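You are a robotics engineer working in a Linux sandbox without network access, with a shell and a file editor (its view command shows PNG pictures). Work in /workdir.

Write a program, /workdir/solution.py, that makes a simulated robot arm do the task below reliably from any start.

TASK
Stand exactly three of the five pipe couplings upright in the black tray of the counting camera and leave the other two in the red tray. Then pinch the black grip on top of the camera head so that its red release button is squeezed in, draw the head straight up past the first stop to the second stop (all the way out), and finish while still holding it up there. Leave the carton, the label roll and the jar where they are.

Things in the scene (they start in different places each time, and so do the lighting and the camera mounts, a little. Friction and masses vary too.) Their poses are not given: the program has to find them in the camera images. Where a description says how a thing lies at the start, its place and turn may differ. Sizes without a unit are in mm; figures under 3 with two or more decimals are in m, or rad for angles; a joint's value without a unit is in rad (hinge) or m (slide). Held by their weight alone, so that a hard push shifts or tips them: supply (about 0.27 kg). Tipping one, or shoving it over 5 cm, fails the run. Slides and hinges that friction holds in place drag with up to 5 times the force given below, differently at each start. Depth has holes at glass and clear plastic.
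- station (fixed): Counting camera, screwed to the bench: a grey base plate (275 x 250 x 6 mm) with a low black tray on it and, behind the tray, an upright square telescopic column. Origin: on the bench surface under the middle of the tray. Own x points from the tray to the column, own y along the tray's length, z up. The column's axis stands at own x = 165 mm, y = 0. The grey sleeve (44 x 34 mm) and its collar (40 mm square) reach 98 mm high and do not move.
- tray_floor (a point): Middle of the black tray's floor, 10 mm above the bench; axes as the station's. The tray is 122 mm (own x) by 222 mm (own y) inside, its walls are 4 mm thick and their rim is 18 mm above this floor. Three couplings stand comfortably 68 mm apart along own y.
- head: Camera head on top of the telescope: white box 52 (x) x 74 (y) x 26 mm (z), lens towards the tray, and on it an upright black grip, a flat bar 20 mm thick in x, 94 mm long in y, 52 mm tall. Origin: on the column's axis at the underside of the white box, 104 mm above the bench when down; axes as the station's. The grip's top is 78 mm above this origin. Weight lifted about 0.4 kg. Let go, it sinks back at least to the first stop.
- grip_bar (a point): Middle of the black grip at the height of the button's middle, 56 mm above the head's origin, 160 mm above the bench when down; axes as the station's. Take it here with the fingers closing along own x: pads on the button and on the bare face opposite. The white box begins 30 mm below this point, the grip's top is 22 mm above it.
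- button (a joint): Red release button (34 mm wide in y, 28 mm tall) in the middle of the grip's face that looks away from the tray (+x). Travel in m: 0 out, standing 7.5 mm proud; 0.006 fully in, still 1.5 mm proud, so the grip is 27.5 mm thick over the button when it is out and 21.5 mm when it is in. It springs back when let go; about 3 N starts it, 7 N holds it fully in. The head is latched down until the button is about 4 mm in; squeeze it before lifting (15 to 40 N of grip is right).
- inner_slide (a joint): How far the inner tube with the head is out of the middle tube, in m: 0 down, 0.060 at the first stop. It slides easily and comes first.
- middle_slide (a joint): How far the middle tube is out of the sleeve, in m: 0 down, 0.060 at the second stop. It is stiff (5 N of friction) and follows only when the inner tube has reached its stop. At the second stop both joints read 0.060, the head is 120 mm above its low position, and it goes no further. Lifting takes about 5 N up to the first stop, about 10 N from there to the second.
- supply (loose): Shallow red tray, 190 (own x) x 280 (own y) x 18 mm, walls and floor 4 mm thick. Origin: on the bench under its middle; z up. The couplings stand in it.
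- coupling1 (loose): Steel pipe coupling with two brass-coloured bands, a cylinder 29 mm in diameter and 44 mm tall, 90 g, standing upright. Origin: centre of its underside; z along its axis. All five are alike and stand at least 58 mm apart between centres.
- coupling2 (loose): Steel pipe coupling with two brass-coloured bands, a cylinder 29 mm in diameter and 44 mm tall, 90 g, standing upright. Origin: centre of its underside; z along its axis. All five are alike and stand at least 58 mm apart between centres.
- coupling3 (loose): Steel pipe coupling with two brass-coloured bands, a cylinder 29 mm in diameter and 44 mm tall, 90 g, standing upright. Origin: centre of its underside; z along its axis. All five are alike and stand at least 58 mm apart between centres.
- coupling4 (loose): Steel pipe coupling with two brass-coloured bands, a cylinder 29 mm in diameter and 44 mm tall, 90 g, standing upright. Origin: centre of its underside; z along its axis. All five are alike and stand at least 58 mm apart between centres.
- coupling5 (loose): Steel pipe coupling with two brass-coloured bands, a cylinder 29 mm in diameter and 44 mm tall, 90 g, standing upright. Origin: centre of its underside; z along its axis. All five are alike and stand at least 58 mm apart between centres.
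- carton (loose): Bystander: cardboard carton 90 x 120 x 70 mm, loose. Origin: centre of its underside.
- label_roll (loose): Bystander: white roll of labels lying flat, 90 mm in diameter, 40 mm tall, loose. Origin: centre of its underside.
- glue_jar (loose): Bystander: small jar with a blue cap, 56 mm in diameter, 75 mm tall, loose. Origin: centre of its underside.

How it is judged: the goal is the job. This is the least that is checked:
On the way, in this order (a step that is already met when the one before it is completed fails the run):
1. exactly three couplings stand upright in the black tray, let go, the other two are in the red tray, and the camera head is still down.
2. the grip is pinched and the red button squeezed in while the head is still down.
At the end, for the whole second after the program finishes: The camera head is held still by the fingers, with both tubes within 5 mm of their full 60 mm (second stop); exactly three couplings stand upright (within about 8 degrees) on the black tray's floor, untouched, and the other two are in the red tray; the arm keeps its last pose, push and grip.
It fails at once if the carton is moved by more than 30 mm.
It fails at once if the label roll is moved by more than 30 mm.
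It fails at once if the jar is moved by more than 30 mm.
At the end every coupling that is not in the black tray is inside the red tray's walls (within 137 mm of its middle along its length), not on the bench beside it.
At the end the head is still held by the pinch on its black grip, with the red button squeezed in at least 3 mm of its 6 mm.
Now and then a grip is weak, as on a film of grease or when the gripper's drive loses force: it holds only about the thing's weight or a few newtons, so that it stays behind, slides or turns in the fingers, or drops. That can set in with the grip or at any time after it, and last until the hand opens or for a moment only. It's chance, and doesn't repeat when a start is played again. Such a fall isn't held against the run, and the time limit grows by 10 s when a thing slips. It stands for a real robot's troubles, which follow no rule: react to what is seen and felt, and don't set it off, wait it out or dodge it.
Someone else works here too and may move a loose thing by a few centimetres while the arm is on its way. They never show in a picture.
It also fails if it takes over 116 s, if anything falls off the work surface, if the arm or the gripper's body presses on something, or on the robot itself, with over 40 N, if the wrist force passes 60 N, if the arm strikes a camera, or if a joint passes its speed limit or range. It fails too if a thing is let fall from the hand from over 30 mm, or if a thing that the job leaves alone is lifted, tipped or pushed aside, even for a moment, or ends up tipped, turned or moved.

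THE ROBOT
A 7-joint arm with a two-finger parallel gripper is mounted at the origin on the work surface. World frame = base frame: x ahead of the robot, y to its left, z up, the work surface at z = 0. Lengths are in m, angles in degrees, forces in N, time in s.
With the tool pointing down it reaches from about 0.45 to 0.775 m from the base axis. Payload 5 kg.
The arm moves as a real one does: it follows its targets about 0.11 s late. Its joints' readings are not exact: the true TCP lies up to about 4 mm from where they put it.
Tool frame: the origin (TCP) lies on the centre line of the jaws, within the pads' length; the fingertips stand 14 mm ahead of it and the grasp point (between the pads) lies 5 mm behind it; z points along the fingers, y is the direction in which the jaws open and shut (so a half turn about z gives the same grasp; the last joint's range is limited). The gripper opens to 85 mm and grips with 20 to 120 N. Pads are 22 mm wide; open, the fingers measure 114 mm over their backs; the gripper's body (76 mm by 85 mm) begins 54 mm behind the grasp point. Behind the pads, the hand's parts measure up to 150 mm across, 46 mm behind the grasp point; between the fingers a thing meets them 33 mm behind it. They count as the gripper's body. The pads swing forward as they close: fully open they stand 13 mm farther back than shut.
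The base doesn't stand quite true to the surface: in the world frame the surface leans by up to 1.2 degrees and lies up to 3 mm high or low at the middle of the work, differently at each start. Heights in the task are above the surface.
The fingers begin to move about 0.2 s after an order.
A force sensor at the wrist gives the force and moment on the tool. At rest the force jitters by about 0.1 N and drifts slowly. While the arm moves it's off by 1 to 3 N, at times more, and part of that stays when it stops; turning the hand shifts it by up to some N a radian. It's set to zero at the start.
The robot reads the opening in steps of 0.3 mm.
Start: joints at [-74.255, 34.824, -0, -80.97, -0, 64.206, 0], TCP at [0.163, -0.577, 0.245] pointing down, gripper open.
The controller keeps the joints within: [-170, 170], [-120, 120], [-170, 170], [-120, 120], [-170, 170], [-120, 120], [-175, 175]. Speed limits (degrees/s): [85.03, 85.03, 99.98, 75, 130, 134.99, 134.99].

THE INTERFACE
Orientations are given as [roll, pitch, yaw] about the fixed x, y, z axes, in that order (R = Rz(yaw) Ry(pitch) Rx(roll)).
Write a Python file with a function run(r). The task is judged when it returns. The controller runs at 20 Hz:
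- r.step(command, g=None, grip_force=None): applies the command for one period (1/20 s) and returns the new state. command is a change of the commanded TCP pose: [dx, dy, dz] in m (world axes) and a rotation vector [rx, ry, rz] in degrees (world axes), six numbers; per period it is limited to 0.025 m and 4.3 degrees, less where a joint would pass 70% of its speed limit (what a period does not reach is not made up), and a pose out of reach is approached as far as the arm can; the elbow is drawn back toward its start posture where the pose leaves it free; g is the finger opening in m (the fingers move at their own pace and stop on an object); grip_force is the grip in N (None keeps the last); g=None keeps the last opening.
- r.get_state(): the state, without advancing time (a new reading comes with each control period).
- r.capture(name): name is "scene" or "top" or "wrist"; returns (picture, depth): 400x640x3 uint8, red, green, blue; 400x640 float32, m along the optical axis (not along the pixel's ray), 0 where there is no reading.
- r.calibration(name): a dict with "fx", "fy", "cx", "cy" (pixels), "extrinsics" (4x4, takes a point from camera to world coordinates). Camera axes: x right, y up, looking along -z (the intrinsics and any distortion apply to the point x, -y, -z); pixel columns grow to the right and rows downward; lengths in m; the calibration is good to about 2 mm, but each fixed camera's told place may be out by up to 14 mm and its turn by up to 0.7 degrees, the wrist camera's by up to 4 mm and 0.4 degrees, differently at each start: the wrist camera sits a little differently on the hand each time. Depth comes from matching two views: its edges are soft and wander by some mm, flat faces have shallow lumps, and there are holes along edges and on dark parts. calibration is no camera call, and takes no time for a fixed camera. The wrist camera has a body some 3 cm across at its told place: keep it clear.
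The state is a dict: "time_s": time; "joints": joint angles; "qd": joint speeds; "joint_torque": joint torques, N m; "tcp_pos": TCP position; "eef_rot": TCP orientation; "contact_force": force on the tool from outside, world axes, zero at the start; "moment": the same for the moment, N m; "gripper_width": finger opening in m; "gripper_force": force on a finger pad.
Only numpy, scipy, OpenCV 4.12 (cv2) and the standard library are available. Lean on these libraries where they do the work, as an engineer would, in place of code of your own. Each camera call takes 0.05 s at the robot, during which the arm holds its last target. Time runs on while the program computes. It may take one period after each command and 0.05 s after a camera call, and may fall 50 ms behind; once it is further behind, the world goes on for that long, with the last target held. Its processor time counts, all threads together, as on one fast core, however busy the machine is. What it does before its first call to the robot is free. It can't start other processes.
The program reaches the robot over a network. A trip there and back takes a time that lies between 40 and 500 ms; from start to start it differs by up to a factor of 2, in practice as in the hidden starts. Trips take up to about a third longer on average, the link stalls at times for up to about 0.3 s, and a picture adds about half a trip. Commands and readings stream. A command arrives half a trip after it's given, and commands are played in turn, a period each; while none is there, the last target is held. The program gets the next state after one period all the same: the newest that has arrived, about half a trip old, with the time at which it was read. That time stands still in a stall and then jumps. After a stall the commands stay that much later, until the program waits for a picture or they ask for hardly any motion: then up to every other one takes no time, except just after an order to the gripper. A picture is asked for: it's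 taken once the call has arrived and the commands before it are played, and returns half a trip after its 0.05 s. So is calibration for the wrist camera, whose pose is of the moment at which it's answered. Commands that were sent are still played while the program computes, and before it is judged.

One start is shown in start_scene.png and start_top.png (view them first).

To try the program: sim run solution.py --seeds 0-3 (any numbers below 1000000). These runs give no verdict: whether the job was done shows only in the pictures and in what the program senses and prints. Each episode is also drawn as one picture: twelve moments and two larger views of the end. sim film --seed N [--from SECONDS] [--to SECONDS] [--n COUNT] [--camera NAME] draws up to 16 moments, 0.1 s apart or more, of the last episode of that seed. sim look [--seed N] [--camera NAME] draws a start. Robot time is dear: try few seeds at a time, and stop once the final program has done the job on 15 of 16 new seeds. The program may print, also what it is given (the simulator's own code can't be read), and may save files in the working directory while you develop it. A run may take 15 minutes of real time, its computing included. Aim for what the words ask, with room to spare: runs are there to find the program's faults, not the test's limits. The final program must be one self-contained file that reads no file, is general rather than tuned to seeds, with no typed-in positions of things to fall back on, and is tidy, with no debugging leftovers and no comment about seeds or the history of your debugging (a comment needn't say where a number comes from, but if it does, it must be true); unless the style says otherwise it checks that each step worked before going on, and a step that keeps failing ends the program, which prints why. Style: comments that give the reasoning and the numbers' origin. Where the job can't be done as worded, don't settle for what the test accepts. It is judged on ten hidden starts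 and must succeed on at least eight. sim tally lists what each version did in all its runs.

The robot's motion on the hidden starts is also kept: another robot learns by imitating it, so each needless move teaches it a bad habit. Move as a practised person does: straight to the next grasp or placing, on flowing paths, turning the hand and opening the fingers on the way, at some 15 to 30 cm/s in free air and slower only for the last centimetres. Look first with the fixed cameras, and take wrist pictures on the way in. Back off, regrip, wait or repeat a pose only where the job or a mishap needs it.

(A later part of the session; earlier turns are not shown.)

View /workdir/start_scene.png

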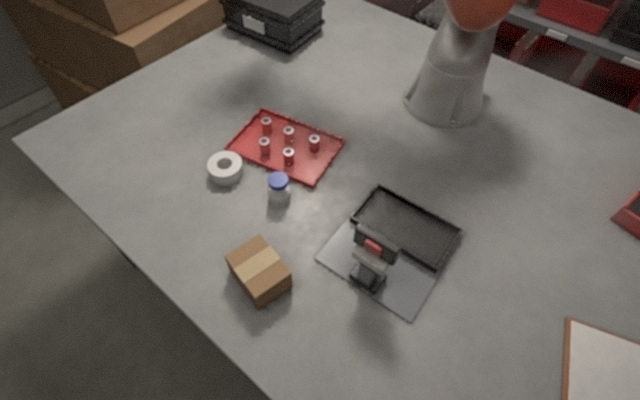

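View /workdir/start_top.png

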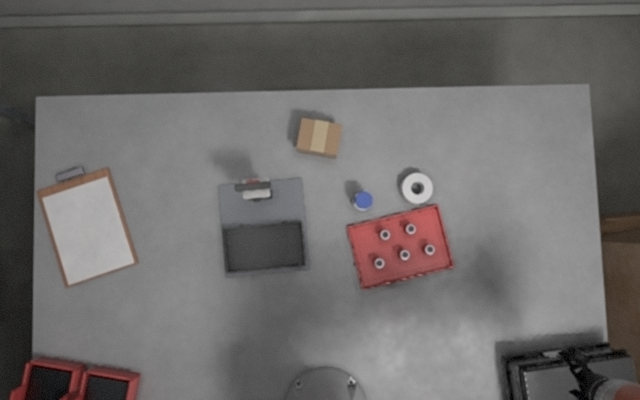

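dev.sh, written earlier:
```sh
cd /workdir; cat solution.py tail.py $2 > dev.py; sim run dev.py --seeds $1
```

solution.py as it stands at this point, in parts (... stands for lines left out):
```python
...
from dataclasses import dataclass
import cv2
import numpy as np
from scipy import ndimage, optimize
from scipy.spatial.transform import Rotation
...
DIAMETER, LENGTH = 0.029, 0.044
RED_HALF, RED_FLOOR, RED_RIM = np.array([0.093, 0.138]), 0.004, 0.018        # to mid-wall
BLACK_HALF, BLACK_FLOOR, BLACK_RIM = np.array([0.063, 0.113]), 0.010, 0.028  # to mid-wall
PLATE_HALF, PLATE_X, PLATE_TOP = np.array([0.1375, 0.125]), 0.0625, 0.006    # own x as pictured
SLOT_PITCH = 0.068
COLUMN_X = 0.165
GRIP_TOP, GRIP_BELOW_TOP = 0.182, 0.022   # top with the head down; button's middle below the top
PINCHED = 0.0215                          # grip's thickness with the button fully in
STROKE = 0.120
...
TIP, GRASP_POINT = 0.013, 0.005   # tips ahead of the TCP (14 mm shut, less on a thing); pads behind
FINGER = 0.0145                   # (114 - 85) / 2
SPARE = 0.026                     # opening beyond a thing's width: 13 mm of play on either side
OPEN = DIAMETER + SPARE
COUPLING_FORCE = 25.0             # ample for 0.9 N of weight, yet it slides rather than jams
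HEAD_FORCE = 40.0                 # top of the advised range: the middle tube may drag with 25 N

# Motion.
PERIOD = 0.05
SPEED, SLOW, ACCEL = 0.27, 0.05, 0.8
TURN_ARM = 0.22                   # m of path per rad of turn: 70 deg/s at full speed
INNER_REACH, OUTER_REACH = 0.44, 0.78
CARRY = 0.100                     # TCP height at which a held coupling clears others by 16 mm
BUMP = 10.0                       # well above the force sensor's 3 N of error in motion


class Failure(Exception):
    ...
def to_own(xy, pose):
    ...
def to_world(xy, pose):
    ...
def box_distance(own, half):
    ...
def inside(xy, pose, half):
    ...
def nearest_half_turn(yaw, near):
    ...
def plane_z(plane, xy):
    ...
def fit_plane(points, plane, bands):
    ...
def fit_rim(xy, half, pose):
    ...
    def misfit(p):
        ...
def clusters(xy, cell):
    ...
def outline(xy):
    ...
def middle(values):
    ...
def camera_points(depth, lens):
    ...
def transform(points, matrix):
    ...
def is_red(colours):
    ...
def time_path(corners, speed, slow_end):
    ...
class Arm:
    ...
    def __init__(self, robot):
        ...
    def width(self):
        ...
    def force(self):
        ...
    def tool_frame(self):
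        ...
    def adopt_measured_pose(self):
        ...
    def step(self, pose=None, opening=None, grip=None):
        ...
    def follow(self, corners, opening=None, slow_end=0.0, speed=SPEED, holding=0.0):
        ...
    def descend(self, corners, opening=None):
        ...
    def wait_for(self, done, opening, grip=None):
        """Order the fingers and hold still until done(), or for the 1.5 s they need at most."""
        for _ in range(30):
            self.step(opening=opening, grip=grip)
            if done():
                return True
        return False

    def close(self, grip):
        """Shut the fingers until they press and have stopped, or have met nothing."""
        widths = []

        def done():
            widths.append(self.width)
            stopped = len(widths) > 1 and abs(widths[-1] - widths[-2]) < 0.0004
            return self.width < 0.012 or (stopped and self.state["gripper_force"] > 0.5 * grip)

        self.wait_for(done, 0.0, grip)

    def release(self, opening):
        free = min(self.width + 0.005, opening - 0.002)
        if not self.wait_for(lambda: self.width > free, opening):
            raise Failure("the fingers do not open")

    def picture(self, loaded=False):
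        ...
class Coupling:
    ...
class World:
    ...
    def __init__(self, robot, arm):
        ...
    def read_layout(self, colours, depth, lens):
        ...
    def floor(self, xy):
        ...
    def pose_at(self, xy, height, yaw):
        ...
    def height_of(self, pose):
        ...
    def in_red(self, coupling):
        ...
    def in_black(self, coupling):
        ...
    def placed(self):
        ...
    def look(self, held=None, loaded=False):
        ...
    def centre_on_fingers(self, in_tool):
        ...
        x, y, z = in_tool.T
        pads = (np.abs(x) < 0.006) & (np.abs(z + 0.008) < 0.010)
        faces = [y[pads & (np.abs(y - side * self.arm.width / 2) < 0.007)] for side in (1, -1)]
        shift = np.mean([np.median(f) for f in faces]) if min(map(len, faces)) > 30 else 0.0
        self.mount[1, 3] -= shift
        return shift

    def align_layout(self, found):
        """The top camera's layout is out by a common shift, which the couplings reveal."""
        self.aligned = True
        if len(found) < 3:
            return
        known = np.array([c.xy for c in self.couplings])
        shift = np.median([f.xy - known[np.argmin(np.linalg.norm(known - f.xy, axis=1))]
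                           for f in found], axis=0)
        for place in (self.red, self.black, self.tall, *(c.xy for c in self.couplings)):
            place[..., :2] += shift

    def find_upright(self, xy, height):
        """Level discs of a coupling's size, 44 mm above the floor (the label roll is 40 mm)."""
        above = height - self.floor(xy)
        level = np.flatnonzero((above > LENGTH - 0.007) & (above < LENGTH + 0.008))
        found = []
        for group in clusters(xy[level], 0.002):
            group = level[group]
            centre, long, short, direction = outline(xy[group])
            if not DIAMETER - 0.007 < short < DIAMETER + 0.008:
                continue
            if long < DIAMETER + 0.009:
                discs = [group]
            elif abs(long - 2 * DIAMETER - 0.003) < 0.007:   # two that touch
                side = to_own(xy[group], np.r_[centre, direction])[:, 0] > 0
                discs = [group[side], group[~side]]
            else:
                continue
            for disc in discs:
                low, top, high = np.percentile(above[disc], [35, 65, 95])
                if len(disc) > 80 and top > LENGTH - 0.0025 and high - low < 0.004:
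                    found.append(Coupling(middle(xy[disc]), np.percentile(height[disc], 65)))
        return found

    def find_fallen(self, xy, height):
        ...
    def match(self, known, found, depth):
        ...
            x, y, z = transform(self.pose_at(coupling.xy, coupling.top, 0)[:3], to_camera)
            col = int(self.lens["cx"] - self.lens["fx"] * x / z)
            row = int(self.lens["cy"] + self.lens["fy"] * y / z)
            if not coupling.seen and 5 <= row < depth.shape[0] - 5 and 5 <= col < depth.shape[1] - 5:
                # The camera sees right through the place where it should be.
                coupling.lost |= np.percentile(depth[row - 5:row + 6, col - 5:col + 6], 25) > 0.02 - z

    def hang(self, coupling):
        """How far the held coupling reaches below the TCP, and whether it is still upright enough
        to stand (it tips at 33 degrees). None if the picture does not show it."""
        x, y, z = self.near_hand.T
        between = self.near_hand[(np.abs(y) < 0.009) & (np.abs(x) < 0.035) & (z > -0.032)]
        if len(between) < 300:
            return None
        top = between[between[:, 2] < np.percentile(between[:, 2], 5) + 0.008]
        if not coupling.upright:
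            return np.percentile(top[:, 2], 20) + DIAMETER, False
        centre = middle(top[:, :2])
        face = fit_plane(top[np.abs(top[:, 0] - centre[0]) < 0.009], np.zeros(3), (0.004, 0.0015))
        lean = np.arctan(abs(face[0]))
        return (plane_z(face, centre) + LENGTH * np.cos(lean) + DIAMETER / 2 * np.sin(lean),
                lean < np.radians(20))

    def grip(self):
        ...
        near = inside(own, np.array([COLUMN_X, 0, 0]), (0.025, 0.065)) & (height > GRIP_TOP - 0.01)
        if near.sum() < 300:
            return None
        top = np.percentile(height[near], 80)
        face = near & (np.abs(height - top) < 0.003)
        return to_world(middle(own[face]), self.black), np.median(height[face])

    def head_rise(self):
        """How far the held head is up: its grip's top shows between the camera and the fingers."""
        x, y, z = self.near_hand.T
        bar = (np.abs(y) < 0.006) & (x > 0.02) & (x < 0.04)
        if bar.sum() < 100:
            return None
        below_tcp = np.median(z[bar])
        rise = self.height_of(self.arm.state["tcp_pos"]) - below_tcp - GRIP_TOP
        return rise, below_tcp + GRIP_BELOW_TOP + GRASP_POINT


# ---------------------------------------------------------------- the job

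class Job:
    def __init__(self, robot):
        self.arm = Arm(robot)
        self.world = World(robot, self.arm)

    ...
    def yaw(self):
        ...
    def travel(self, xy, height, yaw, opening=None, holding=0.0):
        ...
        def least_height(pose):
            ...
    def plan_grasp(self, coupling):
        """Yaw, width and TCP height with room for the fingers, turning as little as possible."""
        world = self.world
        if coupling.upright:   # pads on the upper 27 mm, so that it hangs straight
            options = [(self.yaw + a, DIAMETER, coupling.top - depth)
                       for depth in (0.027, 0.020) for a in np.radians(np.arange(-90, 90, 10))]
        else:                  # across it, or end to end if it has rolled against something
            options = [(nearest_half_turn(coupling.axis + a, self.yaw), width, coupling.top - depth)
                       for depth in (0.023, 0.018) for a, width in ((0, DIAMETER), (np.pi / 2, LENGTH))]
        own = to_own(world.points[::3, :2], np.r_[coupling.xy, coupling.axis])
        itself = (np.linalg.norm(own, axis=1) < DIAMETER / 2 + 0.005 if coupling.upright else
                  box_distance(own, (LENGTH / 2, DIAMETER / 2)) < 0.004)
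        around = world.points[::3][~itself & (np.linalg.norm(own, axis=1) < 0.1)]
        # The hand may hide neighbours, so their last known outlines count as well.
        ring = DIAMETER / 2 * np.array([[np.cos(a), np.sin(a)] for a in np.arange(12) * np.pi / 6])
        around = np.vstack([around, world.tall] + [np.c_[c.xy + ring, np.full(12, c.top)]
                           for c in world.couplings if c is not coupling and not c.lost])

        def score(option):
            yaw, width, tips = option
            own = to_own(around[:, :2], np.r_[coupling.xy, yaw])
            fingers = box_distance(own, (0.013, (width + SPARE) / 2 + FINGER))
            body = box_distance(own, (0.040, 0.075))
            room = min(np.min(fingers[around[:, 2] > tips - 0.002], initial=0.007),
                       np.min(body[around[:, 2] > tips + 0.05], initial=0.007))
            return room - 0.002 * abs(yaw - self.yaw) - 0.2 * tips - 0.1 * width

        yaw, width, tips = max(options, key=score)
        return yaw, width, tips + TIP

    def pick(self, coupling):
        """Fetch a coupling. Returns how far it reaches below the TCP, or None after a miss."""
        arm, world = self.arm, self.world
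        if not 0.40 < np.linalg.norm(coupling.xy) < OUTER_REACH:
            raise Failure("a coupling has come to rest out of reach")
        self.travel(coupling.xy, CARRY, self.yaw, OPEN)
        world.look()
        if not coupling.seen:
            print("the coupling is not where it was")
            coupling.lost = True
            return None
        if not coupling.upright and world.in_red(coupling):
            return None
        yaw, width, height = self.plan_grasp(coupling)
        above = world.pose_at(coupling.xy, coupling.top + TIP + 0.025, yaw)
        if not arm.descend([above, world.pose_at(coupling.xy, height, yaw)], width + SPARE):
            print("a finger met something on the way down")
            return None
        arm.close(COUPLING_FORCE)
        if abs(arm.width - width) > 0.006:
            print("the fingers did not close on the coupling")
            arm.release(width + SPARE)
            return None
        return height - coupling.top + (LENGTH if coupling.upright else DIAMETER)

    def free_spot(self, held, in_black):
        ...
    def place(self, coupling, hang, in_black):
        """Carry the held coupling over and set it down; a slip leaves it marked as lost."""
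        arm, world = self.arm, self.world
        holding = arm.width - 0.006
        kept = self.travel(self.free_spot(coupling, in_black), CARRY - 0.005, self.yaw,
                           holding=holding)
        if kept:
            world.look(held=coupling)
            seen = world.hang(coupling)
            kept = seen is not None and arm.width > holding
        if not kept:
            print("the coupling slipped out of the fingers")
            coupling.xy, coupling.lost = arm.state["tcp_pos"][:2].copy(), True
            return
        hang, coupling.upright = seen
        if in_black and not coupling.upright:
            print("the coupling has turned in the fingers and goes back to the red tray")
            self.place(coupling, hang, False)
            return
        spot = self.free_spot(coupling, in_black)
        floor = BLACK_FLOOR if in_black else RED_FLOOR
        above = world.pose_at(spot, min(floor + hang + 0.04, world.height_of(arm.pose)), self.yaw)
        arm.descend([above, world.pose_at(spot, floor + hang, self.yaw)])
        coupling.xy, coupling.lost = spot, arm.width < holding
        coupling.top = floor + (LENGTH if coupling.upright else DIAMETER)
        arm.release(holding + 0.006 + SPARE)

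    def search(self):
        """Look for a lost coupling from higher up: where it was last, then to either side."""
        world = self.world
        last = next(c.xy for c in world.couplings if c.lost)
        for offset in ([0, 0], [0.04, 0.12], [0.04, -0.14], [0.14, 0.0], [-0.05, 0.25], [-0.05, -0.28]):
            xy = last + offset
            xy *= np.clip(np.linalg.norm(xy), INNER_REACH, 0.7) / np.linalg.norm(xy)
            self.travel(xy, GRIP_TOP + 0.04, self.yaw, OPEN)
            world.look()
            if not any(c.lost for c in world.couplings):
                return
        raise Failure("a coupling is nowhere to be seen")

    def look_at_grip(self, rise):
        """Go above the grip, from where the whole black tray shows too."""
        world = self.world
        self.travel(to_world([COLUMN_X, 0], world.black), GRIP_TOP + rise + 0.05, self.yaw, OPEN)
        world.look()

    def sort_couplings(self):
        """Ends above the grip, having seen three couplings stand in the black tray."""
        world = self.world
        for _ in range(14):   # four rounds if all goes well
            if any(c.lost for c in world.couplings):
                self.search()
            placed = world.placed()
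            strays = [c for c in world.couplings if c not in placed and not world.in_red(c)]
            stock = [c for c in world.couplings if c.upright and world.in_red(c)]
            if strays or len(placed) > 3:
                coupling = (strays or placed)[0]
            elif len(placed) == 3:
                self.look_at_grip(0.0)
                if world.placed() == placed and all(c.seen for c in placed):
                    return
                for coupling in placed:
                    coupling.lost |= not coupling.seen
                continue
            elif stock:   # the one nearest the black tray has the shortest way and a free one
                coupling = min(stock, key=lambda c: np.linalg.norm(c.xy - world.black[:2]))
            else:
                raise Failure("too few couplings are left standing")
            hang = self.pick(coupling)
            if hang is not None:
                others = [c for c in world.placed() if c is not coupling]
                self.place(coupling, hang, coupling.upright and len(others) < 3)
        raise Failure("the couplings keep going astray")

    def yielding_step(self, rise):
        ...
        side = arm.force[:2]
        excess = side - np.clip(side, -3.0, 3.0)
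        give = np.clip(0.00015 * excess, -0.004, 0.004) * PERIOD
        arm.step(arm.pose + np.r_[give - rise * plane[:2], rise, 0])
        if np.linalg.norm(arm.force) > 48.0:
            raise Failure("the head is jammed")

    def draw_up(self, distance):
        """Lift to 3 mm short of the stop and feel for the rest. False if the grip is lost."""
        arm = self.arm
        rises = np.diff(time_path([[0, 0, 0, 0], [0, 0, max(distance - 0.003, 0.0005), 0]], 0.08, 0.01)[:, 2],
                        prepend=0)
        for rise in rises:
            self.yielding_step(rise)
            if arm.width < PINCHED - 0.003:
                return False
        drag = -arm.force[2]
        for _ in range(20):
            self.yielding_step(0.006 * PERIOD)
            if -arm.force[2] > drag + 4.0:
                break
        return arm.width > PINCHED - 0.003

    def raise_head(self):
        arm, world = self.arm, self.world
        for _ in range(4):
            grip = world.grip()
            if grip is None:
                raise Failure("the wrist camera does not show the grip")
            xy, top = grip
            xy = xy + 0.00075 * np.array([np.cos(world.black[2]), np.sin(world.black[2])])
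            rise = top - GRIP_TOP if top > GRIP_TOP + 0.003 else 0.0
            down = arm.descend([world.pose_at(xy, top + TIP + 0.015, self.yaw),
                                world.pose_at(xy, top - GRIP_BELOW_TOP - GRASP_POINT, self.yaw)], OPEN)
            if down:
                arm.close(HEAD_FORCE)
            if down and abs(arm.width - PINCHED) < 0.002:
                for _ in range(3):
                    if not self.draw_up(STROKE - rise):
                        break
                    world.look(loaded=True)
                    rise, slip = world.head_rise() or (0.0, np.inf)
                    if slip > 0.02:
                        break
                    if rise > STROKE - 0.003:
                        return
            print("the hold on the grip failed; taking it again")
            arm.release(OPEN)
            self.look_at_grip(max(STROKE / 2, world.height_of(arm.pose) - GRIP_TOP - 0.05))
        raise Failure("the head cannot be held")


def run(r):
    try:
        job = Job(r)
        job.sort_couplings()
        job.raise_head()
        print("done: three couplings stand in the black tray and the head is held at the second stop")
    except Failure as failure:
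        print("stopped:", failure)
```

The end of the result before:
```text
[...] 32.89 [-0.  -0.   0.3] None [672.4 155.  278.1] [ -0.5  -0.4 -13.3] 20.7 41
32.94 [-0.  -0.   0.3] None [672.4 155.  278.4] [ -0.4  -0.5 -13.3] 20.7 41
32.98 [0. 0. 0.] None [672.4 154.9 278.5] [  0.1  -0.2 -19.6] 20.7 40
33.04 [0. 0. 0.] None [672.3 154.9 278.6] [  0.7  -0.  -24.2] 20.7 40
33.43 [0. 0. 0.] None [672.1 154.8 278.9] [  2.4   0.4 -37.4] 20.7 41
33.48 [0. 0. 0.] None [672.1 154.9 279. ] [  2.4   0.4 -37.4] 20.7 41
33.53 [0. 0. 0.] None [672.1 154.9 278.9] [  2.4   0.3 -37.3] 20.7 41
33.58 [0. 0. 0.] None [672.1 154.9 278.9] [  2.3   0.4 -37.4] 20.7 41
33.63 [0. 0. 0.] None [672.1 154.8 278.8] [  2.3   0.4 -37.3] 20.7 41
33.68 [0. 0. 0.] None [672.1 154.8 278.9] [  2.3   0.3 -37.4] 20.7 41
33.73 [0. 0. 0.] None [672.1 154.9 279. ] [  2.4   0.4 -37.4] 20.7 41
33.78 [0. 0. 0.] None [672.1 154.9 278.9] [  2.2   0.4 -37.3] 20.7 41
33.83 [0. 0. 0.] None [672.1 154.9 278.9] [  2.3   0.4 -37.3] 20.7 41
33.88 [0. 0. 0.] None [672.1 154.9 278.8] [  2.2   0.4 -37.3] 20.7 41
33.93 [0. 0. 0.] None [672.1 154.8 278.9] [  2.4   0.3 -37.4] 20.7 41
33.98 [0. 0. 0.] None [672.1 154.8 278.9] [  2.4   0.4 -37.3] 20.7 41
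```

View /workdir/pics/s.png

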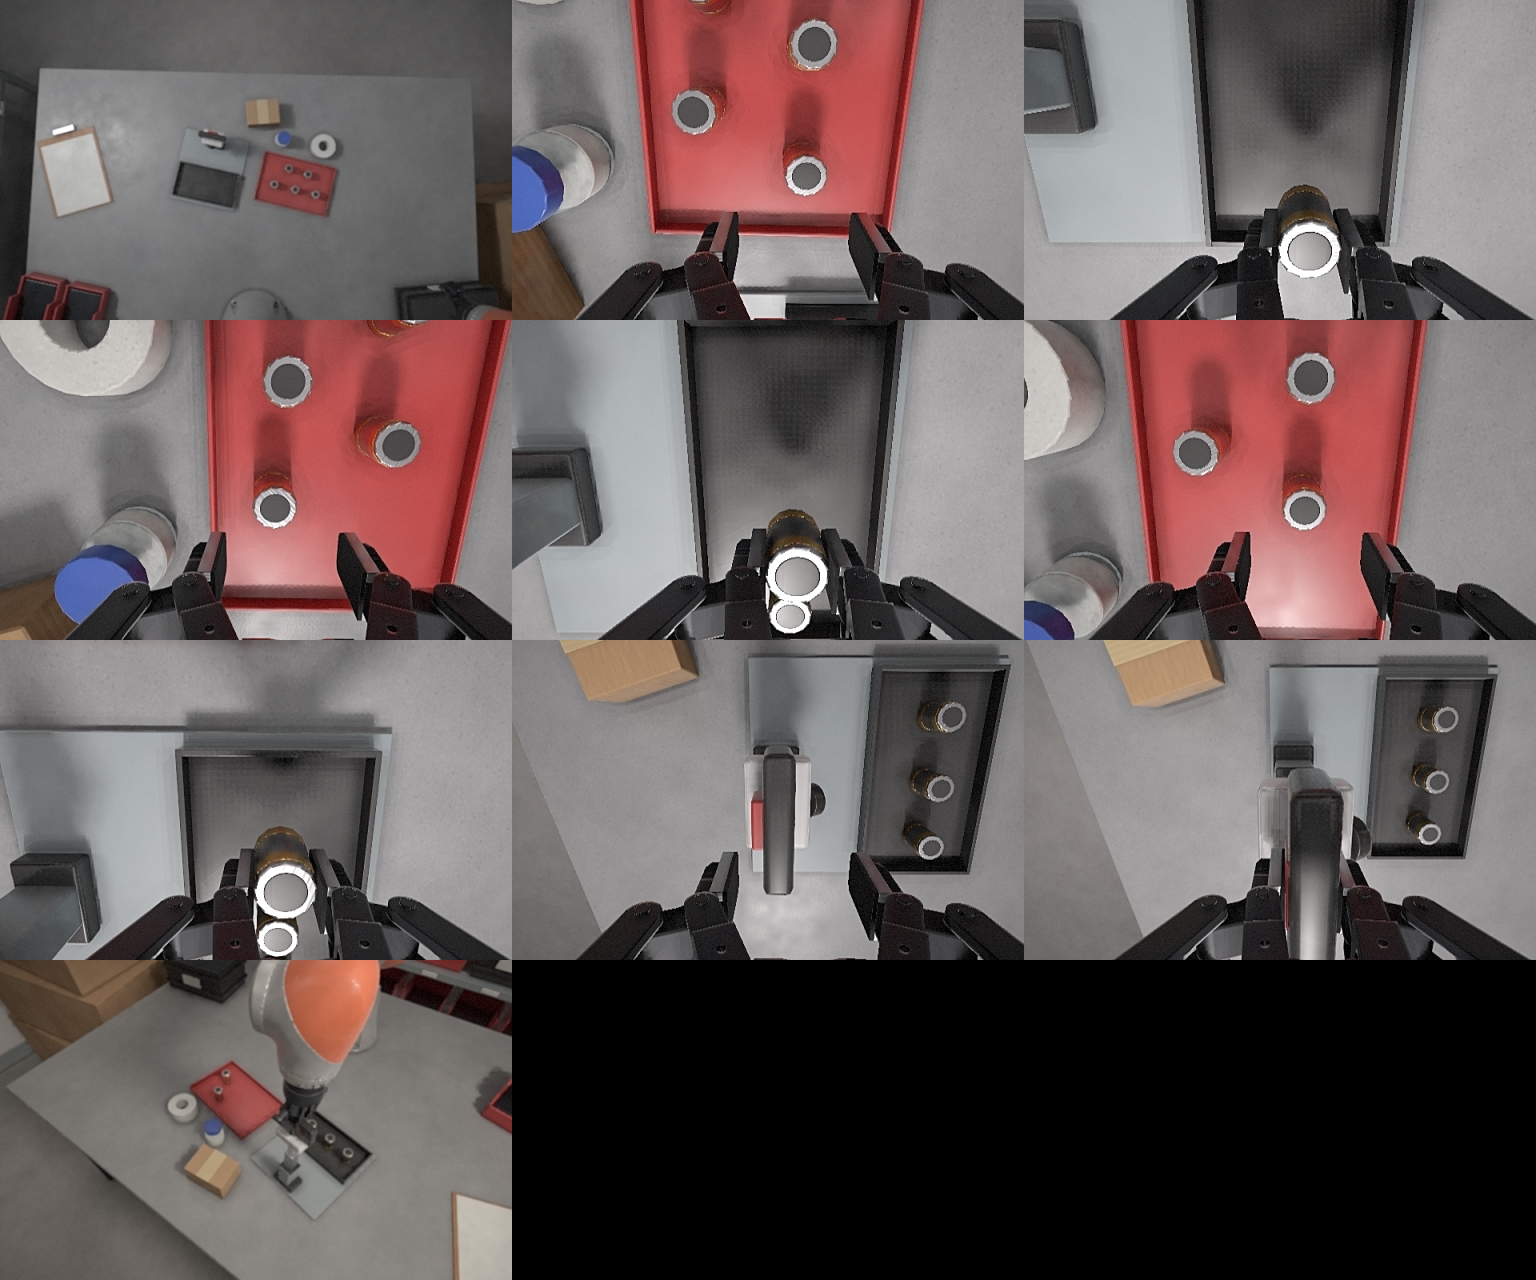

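```bash
cd /workdir; cat > js.py <<'E'
import pickle,sys,numpy as np
np.set_printoptions(precision=2,suppress=True,linewidth=200)
L=np.array([85.03, 85.03, 99.98, 75, 130, 134.99, 134.99])
for f in sys.argv[1:]:
  d=pickle.load(open(f,'rb'));q=np.array([s['qd'] for c,g,s in d['log']])/L;t=np.array([s['time_s'] for c,g,s in d['log']]);J=np.array([s['joints'] for c,g,s in d['log']])
  print(f,abs(q).max(0),t[abs(q).argmax(0)],'J4min %.1f'%J[:,3].min())
E
python3 js.py rec/r2198433.pkl
cat > edit1.py <<'E'
s=open('solution.py').read()
def rep(a,b):
    global s
    assert s.count(a)==1,a
    s=s.replace(a,b)
def between(a,b,new):
    global s
    i=s.index(a);j=s.index(b,i);s=s[:i]+new+s[j:]
rep("TURN_ARM = 0.22                   # m of path per rad of turn: 70 deg/s at full speed",
    "TURN_ARM = 0.25                   # m of path per rad of turn: 62 deg/s at full speed")
between('    def close(self, grip):','    def release','''    def close(self, grip, width, tolerance):
        """Shut the fingers. True if they come to press on something of the expected width."""
        widths = []

        def done():
            widths.append(self.width)
            stopped = len(widths) > 1 and abs(widths[-1] - widths[-2]) < 0.0004
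            return self.width < 0.012 or (stopped and self.state["gripper_force"] > 0.5 * grip)

        return self.wait_for(done, 0.0, grip) and abs(self.width - width) < tolerance

''')
between('    def align_layout','    def find_upright','''    def align_layout(self, found):
        """The top camera's layout is out by a common shift, which the couplings reveal."""
        self.aligned = True
        if len(found) < 2:
            return
        offsets = np.array([[f.xy - c.xy for c in self.couplings] for f in found])

        def misfit(shift):   # among shifts that fit equally well, the shortest
            left = np.linalg.norm(offsets - shift, axis=2).min(1)
            return np.minimum(left, 0.015).sum() + 0.2 * np.linalg.norm(shift)

        shift = min(offsets.reshape(-1, 2), key=misfit)
        for place in (self.red, *(c.xy for c in self.couplings)):
            place[:2] += shift
        # More than the camera's mounting error can explain means that the red tray was moved.
        if np.linalg.norm(shift) < 0.03:
            self.black[:2] += shift
            self.tall[:, :2] += shift

''')
between('        if not coupling.upright:\n            return np.percentile(top','    def head_rise','''        span = np.ptp(np.percentile(top[:, 0], [2, 98]))
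        if span > DIAMETER + 0.007:   # its side is up
            return np.percentile(top[:, 2], 20) + DIAMETER, False
        if span < DIAMETER - 0.008:   # an edge is up
            return top[:, 2].min() + LENGTH, False
        centre = middle(top[:, :2])
        face = fit_plane(top[np.abs(top[:, 0] - centre[0]) < 0.009], np.zeros(3), (0.004, 0.0015))
        lean = np.arctan(abs(face[0]))
        return (plane_z(face, centre) + LENGTH * np.cos(lean) + DIAMETER / 2 * np.sin(lean),
                lean < np.radians(20))

    def grip(self):
        """Where the middle of the pinched grip will be, and the height of its top."""
        own, height = to_own(self.points[:, :2], self.black), self.points[:, 2]
        near = inside(own, np.array([COLUMN_X, 0, 0]), (0.025, 0.065)) & (height > GRIP_TOP - 0.01)
        if near.sum() < 300:
            raise Failure("the wrist camera does not show the grip")
        face = near & (np.abs(height - np.percentile(height[near], 80)) < 0.003)
        proud = 0.0015   # the button stands out this much even when it is in
        return to_world(middle(own[face]) + [proud / 2, 0], self.black), np.median(height[face])

''')
rep("    def hang(self, coupling):","    def hang(self):")
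between('    def head_rise','# ---------------------------------------------------------------- the job','''    def head_rise(self):
        """How far the held head is up, and how far it has slid in the fingers: the grip's top
        shows between the camera and the hand. None if it is not there."""
        x, y, z = self.near_hand.T
        bar = (np.abs(y) < 0.006) & (x > 0.02) & (x < 0.04)
        if bar.sum() < 100:
            return None
        below_tcp = np.median(z[bar])
        rise = self.height_of(self.arm.state["tcp_pos"]) - below_tcp - GRIP_TOP
        return rise, below_tcp + GRIP_BELOW_TOP + GRASP_POINT


''')
rep("pads on the upper 27 mm","pads on the upper 26 mm")
rep("(0.027, 0.020)","(0.026, 0.019)")
between('            fingers = box_distance(own, (0.013','            return room -','''            # The hand widens from the fingers at the tips to the body some 6 cm above them.
            up = around[:, 2] - tips
            half = (np.interp(up, (0.025, 0.070), (0.013, 0.040)),
                    np.interp(up, (0.025, 0.060), ((width + SPARE) / 2 + FINGER, 0.075)))
            room = np.min(box_distance(own, half)[up > -0.001], initial=0.006)
''')
between('        arm.close(COUPLING_FORCE)','            arm.release(width','''        if not arm.close(COUPLING_FORCE, width, 0.006):
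            print("the fingers got no firm hold of the coupling")
''')
between('        holding = arm.width - 0.006\n','        if in_black and not coupling.upright','''        width = arm.width
        holding = width - 0.006
        seen = None
        if self.travel(self.free_spot(coupling, in_black), CARRY - 0.005, self.yaw, holding=holding):
            world.look(held=coupling)
            seen = world.hang()
        if arm.width < holding or (seen is None and arm.state["gripper_force"] < 5.0):
            print("the coupling slipped out of the fingers")
            here = arm.state["tcp_pos"][:2].copy()
            if np.linalg.norm(here - coupling.xy) > 0.04:   # otherwise it simply stayed behind
                coupling.xy, coupling.lost = here, True
            return
        hang, coupling.upright = seen or (hang, coupling.upright)
''')
rep("arm.release(holding + 0.006 + SPARE)","arm.release(width + SPARE)")
between('    def search','    def look_at_grip','''    def search(self):
        """Look for a lost coupling from higher up: where it was last, then all along its way."""
        world = self.world
        last = next(c.xy for c in world.couplings if c.lost)
        red, black = world.red[:2], world.black[:2]
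        spots = [last] + [red + share * (black - red) for share in (-0.4, 0, 0.5, 1, 1.4)]
        while spots:
            spots.sort(key=lambda spot: np.linalg.norm(spot - last))
            last = spots.pop(0)
            radius = np.linalg.norm(last)
            self.travel(last * np.clip(radius, INNER_REACH, 0.7) / radius, 0.2, self.yaw, OPEN)
            world.look()
            if not any(c.lost for c in world.couplings):
                return
        raise Failure("a coupling is nowhere to be seen")

    def effort(self, coupling):
        """The way to the black tray, plus a penalty for a tall neighbour or the reach's edge."""
        world = self.world
        room = np.linalg.norm(world.tall[:, :2] - coupling.xy, axis=1).min()
        return (np.linalg.norm(coupling.xy - world.black[:2]) + 4 * max(0.11 - room, 0)
                + 10 * max(INNER_REACH - 0.015 - np.linalg.norm(coupling.xy), 0))

''')
between('            elif stock:','            else:\n                raise Failure("too few','''            elif stock:
                coupling = min(stock, key=self.effort)
''')
between('    def draw_up','def run(r)','''    def draw_up(self, distance):
        """Lift by `distance` and feel for the stop. False if the grip slides out of the fingers."""
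        arm = self.arm
        path = time_path([np.zeros(4), [0, 0, max(distance - 0.001, 0.0005), 0]], 0.09, 0.01)
        for rise in np.diff(path[:, 2], prepend=0):
            self.yielding_step(rise)
            if arm.width < PINCHED - 0.003:
                return False
        # Against the stop the force climbs by some 14 N per mm and is reported late, so the last
        # 3 mm are crept, and what was commanded beyond the first touch is taken back.
        drag = -arm.force[2]
        for _ in range(20):
            self.yielding_step(0.003 * PERIOD)
            if -arm.force[2] > drag + 3.0:
                self.yielding_step(min(arm.state["tcp_pos"][2] + 0.0002 - arm.pose[2], 0))
                break
        return arm.width > PINCHED - 0.003

    def lift(self, rise):
        """Draw the pinched head to the second stop, making up for any slide that the picture
        shows. If the hold is too poor, lower the head so that it may be let go."""
        arm, world = self.arm, self.world
        for _ in range(3):
            if not self.draw_up(STROKE - rise):
                return False
            world.look(loaded=True)
            rise, slide = world.head_rise() or (0.0, np.inf)
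            # After a slide of 20 mm the pads cover only the button's upper half.
            if slide > 0.02 or abs(arm.width - PINCHED) > 0.002:
                break
            if rise > STROKE - 0.0025:
                return True
        arm.rest_force = arm.rest_force - [0, 0, 4.0]   # the head's weight
        drop = np.clip(rise, 0.001, STROKE / 2)         # the inner tube slides in by itself
        self.arm.descend([arm.pose + drop * np.r_[world.plane[:2], -1, 0]])
        return False

    def raise_head(self):
        arm, world = self.arm, self.world
        for _ in range(4):
            xy, top = world.grip()
            rise = top - GRIP_TOP if top > GRIP_TOP + 0.003 else 0.0
            pinch = top - GRIP_BELOW_TOP - GRASP_POINT
            if (arm.descend([world.pose_at(xy, top + TIP + 0.015, self.yaw),
                             world.pose_at(xy, pinch, self.yaw)], OPEN)
                    and arm.close(HEAD_FORCE, PINCHED, 0.002) and self.lift(rise)):
                return
            print("the hold on the grip failed")
            arm.release(OPEN)
            # The head is no higher than the hand took it, and sinks at least to the first stop.
            self.look_at_grip(np.clip(rise + world.height_of(arm.pose) - pinch, 0, STROKE / 2))
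        raise Failure("the head cannot be held")


''')
open('solution.py','w').write(s)
E
python3 edit1.py && bash dev.sh 3-6
```

```text
rec/r2198433.pkl [0.39 0.32 0.14 0.7  0.1  0.28 0.37] [ 7.1  28.1  16.64 28.15 16.64 27.6   7.24] J4min -109.7
seed 3: ran (33.07 s, 0.22 s of it while the program computed)
  peaks (forces smoothed over 0.04 s; joint_speed as a share of its limit): {'wrist_N': 27.53, 'joint_speed': 0.68}
  printed:
    0.0 look 30ms pl [15.6 -1.4 -6.2] R [466.4 144.1 170.2] B [ 415.  -199.8    3.7] U-(509,97,48) U-(461,231,48) U-(424,69,48) U-(444,153,48) U-(517,176,48)
        centre_on_fingers [0.8]
    4.0 look 48ms pl [ 23.7   6.9 -14.3] R [467.5 154.1 170.4] B [ 413.9 -194.2    3.7] U+(508,103,48) U-(460,236,48) U+(426,77,48) U-(443,158,48) U-(516,182,48)
        grasp dyaw 0 w 29 h 35
        closed 5.5 w 27.3 gf 25 [-1.1 -0.4  8.4]
    7.9 look 43ms pl [ 21.8   5.8 -12.9] R [467.5 154.1 170.4] B [ 415.8 -192.8    2.5] U-(508,103,48) U-(460,236,48) U+(426,77,48) U-(443,158,48) U-(516,182,48)
        hang [  30.8 1000. ]
        released 9.1 maxF 3.7
    11.5 look 53ms pl [ 23.8   6.6 -14.3] R [469.  153.9 170.4] B [ 415.8 -192.8    2.5] U+(510,102,48) U-(460,236,48) U-(434,-260,54) U-(443,158,48) U+(519,183,48)
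        grasp dyaw 10 w 29 h 35
        closed 13.2 w 27.3 gf 25 [-1.2 -0.   6.4]
    15.4 look 43ms pl [ 22.4   6.3 -13.2] R [469.  153.9 170.4] B [ 416.2 -194.6    2.3] U+(510,102,48) U-(460,236,48) U+(433,-260,54) U-(443,158,48) U-(519,183,48)
        hang [  35.7 1000. ]
        released 16.5 maxF 16.2
    18.8 look 44ms pl [ 24.    7.4 -14.4] R [465.6 137.8 170.7] B [ 416.2 -194.6    2.3] U-(431,-194,54) U+(459,237,48) U-(433,-260,54) U+(446,159,48) U+(518,184,48)
        grasp dyaw 10 w 29 h 35
        closed 20.5 w 27.3 gf 25 [-1.2 -0.5  7.6]
    22.7 look 43ms pl [ 22.8   6.6 -13.4] R [465.6 137.8 170.7] B [ 416.6 -193.3    2.5] U+(431,-194,55) U-(459,237,48) U-(433,-260,54) U+(446,159,48) U-(518,184,48)
        hang [  31.4 1000. ]
        released 23.9 maxF 10.6
    25.7 look 54ms pl [ 22.4   6.1 -13.2] R [468.5 152.8 169.8] B [ 417.9 -192.6    2.5] U+(434,-195,54) U-(459,237,48) U+(436,-260,54) U+(431,-127,54) U-(518,184,48)
        grip [ 579.7 -188.7  181.9]
        closed 27.3 w 21.0 gf 43 [-1.7  0.5  7.6]
        drawn 29.9 True [  3.    0.3 -20.3] w 21.0
    30.4 look 45ms pl [ 23.    5.7 -14.1] R [468.5 152.8 169.8] B [ 417.7 -192.5    2.3] U+(433,-194,54) U-(459,237,48) U+(436,-260,55) U+(430,-126,54) U-(518,184,48)
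        head_rise [120.3   0.6]
    done: three couplings stand in the black tray and the head is held at the second stop
    end F [ 1.6  0.4 -8.6] w 21.0
    rec/r2210295.pkl
seed 4: ran (37.87 s, 0.22 s of it while the program computed)
  peaks (forces smoothed over 0.04 s; joint_speed as a share of its limit): {'wrist_N': 26.69, 'joint_speed': 0.7}
  printed:
    0.0 look 31ms pl [-17.1  -1.5   7. ] R [ 445.9 -168.4  169.9] B [454.3 181.8 -13.2] U-(425,-156,48) U-(485,-214,48) U-(409,-235,48) U-(439,-87,48) U-(496,-134,48)
        centre_on_fingers [0.7]
    3.3 look 55ms pl [-9.2 -3.1  6.3] R [ 456.3 -174.   171.1] B [464.8 172.8 -13.2] U+(438,-164,48) U-(496,-223,48) U-(419,-244,48) U+(450,-96,48) U+(505,-141,48)
        grasp dyaw -50 w 29 h 42
        closed 6.0 w 27.0 gf 26 [-1.1  1.4  6.5]
    8.5 look 46ms pl [-8.  -2.4  5.7] R [ 456.3 -174.   171.1] B [462.2 173.5 -11.6] U-(438,-164,48) U-(496,-223,48) U-(419,-244,48) U+(450,-96,48) U-(505,-141,48)
        hang [  37.9 1000. ]
        released 9.6 maxF 19.0
    12.0 look 54ms pl [-9.9 -2.9  6.9] R [ 455.  -176.2  171. ] B [462.2 173.5 -11.6] U+(436,-167,48) U+(497,-220,49) U+(421,-245,49) U-(476,240,54) U-(505,-141,48)
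        grasp dyaw -80 w 29 h 42
        closed 15.6 w 27.0 gf 26 [-0.4  2.1  7. ]
    18.4 look 42ms pl [-8.4 -2.8  5.9] R [ 455.  -176.2  171. ] B [461.1 173.2 -11.5] U+(436,-167,48) U-(497,-220,49) U-(421,-245,49) U-(476,240,54) U-(505,-141,48)
        hang [  38.1 1000. ]
        released 19.5 maxF 14.4
    21.6 look 47ms pl [-9.7 -3.1  6.7] R [ 456.5 -175.9  171. ] B [461.1 173.2 -11.5] U-(461,173,54) U+(499,-220,49) U-(421,-245,49) U-(476,240,54) U+(506,-143,48)
        grasp dyaw 80 w 29 h 42
        closed 25.2 w 27.0 gf 25 [ 0.  -0.8  5.6]
    27.8 look 39ms pl [-8.3 -1.7  6. ] R [ 456.5 -175.9  171. ] B [460.8 174.3 -11.9] U+(460,170,54) U-(499,-220,49) U-(421,-245,49) U-(476,240,54) U+(506,-143,48)
        hang [  38.5 1000. ]
        released 28.9 maxF 8.7
    30.7 look 45ms pl [-8.6 -2.6  6.2] R [ 456.5 -175.9  171. ] B [462.8 173.  -11.6] U+(464,171,54) U-(499,-220,49) U-(421,-245,49) U+(478,238,54) U+(450,108,54)
        grip [625.4 138.  181.8]
        closed 32.2 w 21.0 gf 42 [-3.5  0.2 11.6]
        drawn 34.8 True [  1.2   2.  -16.1] w 20.7
    35.2 look 49ms pl [-8.3 -2.7  5.6] R [ 456.5 -175.9  171. ] B [462.2 172.6 -11.7] U+(463,172,54) U-(499,-220,49) U-(421,-245,49) U+(477,238,54) U+(449,108,54)
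        head_rise [120.5   0.4]
    done: three couplings stand in the black tray and the head is held at the second stop
    end F [  2.4   2.8 -26.6] w 20.7
    rec/r2210591.pkl
seed 5: ran (39.88 s, 0.28 s of it while the program computed)
  peaks (forces smoothed over 0.04 s; joint_speed as a share of its limit): {'wrist_N': 29.4, 'joint_speed': 0.66}
  printed:
    0.0 look 29ms pl [-1.7 18.8 -9.7] R [534.  152.6 166.6] B [ 422.3 -143.8   -7.4] U-(493,82,48) U-(587,180,48) U-(529,241,48) U-(516,162,48) U-(564,110,48)
        centre_on_fingers [1.7]
    4.2 look 60ms pl [ 0.1 15.8 -2.2] R [532.1 149.1 166.9] B [ 422.3 -143.8   -7.4] U+(497,75,48) U-(587,180,48) U-(529,241,48) U-(516,162,48) U-(564,110,48)
        grasp dyaw -50 w 29 h 42
        closed 7.1 w 27.0 gf 26 [-0.3 -0.3  5.6]
    9.5 look 51ms pl [-1.8 15.3 -1.8] R [532.1 149.1 166.9] B [ 424.9 -151.1   -5.9] U+(497,75,48) U-(587,180,48) U-(529,241,48) U-(516,162,48) U-(564,110,48)
        hang [  38.2 1000. ]
        released 10.7 maxF 7.5
    13.2 look 55ms pl [ 0.5 15.3 -2.4] R [533.6 149.3 166.9] B [ 424.9 -151.1   -5.9] U-(428,-220,54) U+(587,171,48) U-(529,241,48) U-(516,162,48) U+(565,103,48)
        grasp dyaw 0 w 29 h 35
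        closed 14.7 w 27.3 gf 26 [-0.5 -0.   3.4]
    16.9 look 45ms pl [-0.9 15.2 -2.1] R [533.6 149.3 166.9] B [ 425.3 -152.1   -6. ] U+(428,-221,55) U-(587,171,48) U-(529,241,48) U-(516,162,48) U+(565,103,48)
        hang [  31.1 1000. ]
        released 18.2 maxF 11.6
    20.4 look 46ms pl [ 0.5 16.1 -2.1] R [518.   84.8 167.4] B [ 425.3 -152.1   -6. ] U-(428,-221,55) U+(587,171,48) U-(529,241,48) U+(516,156,48) U-(435,-153,54)
        grasp dyaw 0 w 29 h 35
        closed 22.0 w 27.3 gf 26 [-0.4 -0.4  3.8]
    the coupling slipped out of the fingers
    24.2 look 49ms pl [ 0.9 16.3 -2.2] R [529.7 130.8 167.5] B [ 425.3 -152.1   -6. ] U-(428,-221,55) U+(587,173,49) U+(528,232,48) U+(517,157,49) U-(435,-153,54)
        grasp dyaw 40 w 29 h 35
        closed 26.8 w 27.3 gf 26 [-1.3 -0.4  5. ]
    29.3 look 46ms pl [-0.4 15.8 -2.1] R [529.7 130.8 167.5] B [ 425.6 -152.    -6.3] U-(428,-221,55) U-(587,173,49) U+(528,232,48) U-(517,157,49) U+(435,-153,55)
        hang [  31.5 1000. ]
        released 30.5 maxF 13.6
    32.4 look 47ms pl [-1.1 15.4 -1.4] R [530.9 146.6 167.2] B [ 426.6 -151.2   -6.1] U+(430,-221,54) U-(587,173,49) U+(443,-87,54) U-(517,157,49) U+(437,-153,55)
        grip [ 591.  -173.5  181.8]
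        closed 34.1 w 20.7 gf 43 [-4.1  0.5  9.9]
        drawn 36.6 True [ -0.6  -0.1 -16.2] w 20.7
    37.1 look 41ms pl [-0.6 15.4 -1.9] R [530.9 146.6 167.2] B [ 426.3 -151.    -6.2] U+(429,-221,54) U-(587,173,49) U+(443,-87,54) U-(517,157,49) U+(436,-154,55)
        head_rise [119.9   0.9]
    done: three couplings stand in the black tray and the head is held at the second stop
    end F [  1.4  -0.2 -29.5] w 20.7
    rec/r2211323.pkl
seed 6: ran (54.46 s, 0.58 s of it while the program computed)
  peaks (forces smoothed over 0.04 s; joint_speed as a share of its limit): {'wrist_N': 21.25, 'joint_speed': 0.7}
  printed:
    0.0 look 29ms pl [-12.6  -4.2  17.4] R [ 480.3 -254.9  175.4] B [497.3 234.8  -3.4] U-(515,-298,48) U-(526,-220,48) U-(447,-333,48) U-(463,-247,48) U-(459,-165,48)
        centre_on_fingers [2.]
    3.2 look 52ms pl [-11.7   3.7  13.4] R [ 481.8 -249.1  175.5] B [499.3 237.3  -3.4] U-(517,-296,48) U+(528,-217,48) U-(449,-330,48) U+(464,-243,48) U+(462,-163,48)
        grasp dyaw 0 w 29 h 35
        closed 4.7 w 27.0 gf 26 [-1.   0.3  6.1]
    the coupling slipped out of the fingers
    6.5 look 43ms pl [-12.    3.9  13.7] R [ 481.4 -250.1  175.4] B [499.3 237.3  -3.4] U-(517,-296,48) U+(528,-218,48) U-(449,-330,48) U+(464,-244,48) U+(462,-164,48)
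        grasp dyaw 70 w 29 h 42
        closed 9.8 w 27.0 gf 25 [-2.9  0.   6.5]
    13.0 look 45ms pl [-9.7  5.5 12.3] R [ 481.4 -250.1  175.4] B [505.3 238.9  -3.2] U-(517,-296,48) U-(528,-218,48) U-(449,-330,48) U-(464,-244,48) U+(462,-164,48)
        hang [  38.5 1000. ]
        released 14.2 maxF 1.5
    17.3 look 49ms pl [-12.4   3.7  14. ] R [ 480.1 -257.9  175.6] B [505.3 238.9  -3.2] U+(516,-296,48) F+(530,-221,50) U+(446,-331,48) U+(464,-245,48) U-(509,307,54)
        grasp dyaw -10 w 29 h 35
        closed 19.0 w 27.0 gf 26 [-0.7  0.2  5.1]
    the coupling slipped out of the fingers
    20.8 look 48ms pl [-12.4   3.3  13.9] R [ 479.7 -263.2  175.6] B [505.3 238.9  -3.2] U+(516,-296,48) F-(530,-221,50) U+(447,-331,48) U+(464,-245,48) U-(509,307,54)
        grasp dyaw -10 w 29 h 35
        closed 22.5 w 27.0 gf 26 [-0.7  0.3  5.2]
    25.3 look 46ms pl [-10.2   4.8  12.6] R [ 479.7 -263.2  175.6] B [504.8 239.1  -3.4] U-(516,-296,48) F-(530,-221,50) U-(447,-331,48) U+(464,-245,48) F+(509,309,55)
        hang [  31.2 1000. ]
        released 26.6 maxF 5.8
    27.9 look 42ms pl [-9.9  4.9 12.4] R [ 479.7 -263.2  175.6] B [505.4 239.   -3.3] U-(516,-296,48) F-(530,-221,50) U-(447,-331,48) U+(506,241,54) U+(510,308,54)
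        grasp dyaw 0 w 29 h 41
        closed 29.4 w 27.0 gf 26 [-0.1 -0.2  4. ]
    30.3 look 44ms pl [-10.2   4.9  13.1] R [ 479.7 -263.2  175.6] B [505.1 238.3  -3.4] U-(516,-296,48) F-(530,-221,50) U-(447,-331,48) U+(506,240,54) U+(510,308,54)
        hang [  31.4 1000. ]
        released 31.5 maxF 1.4
    34.8 look 56ms pl [-12.7   3.1  14.1] R [ 481.4 -248.9  175.3] B [505.1 238.3  -3.4] U+(517,-298,48) U+(528,-220,48) U+(447,-333,48) U-(506,240,54) U-(509,306,54)
        grasp dyaw 0 w 29 h 35
        closed 36.3 w 27.0 gf 26 [-0.4  0.4  4.2]
    39.1 look 47ms pl [-10.4   4.6  12.7] R [ 481.4 -248.9  175.3] B [504.  239.8  -3.2] U+(517,-298,48) U-(528,-220,48) U-(447,-333,48) F+(504,239,55) U-(509,306,54)
        hang [  31.3 1000. ]
        released 40.3 maxF 9.3
    41.6 look 50ms pl [-10.    4.6  12.6] R [ 481.4 -248.9  175.3] B [505.  240.3  -3.4] U+(502,174,54) U-(528,-220,48) U-(447,-333,48) U+(506,239,54) U+(509,306,54)
        grasp dyaw 0 w 29 h 41
        closed 43.1 w 27.0 gf 26 [-0.3 -0.4  4.7]
    44.1 look 47ms pl [-9.8  4.9 13.6] R [ 481.4 -248.9  175.3] B [504.6 237.7  -3.4] U+(501,173,55) U-(528,-220,48) U-(447,-333,48) U+(506,239,54) U+(508,306,54)
        hang [  31.4 1000. ]
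        released 45.4 maxF 1.6
    47.2 look 47ms pl [-10.4   3.9  13.1] R [ 481.4 -248.9  175.3] B [506.4 238.5  -3.3] U+(504,173,54) U-(528,-220,48) U-(447,-333,48) U+(507,237,54) U+(511,305,54)
        grip [672.6 226.4 181.6]
        closed 48.8 w 20.7 gf 40 [-7.9 -0.2 11.7]
        drawn 51.4 True [ -1.6   1.8 -15.3] w 20.7
    51.8 look 45ms pl [-9.8  4.2 12.3] R [ 481.4 -248.9  175.3] B [506.1 239.   -3.2] U+(503,173,54) U-(528,-220,48) U-(447,-333,48) U+(507,237,54) U+(512,305,54)
        head_rise [119.9   0.9]
    done: three couplings stand in the black tray and the head is held at the second stop
    end F [ -0.5   1.7 -21.3] w 20.7
    rec/r2213370.pkl
seed 3 drawn, picture: /workdir/pics/film_15_3.png
seed 4 drawn, picture: /workdir/pics/film_15_4.png
seed 5 drawn, picture: /workdir/pics/film_15_5.png
seed 6 drawn, picture: /workdir/pics/film_15_6.png
4 run
```

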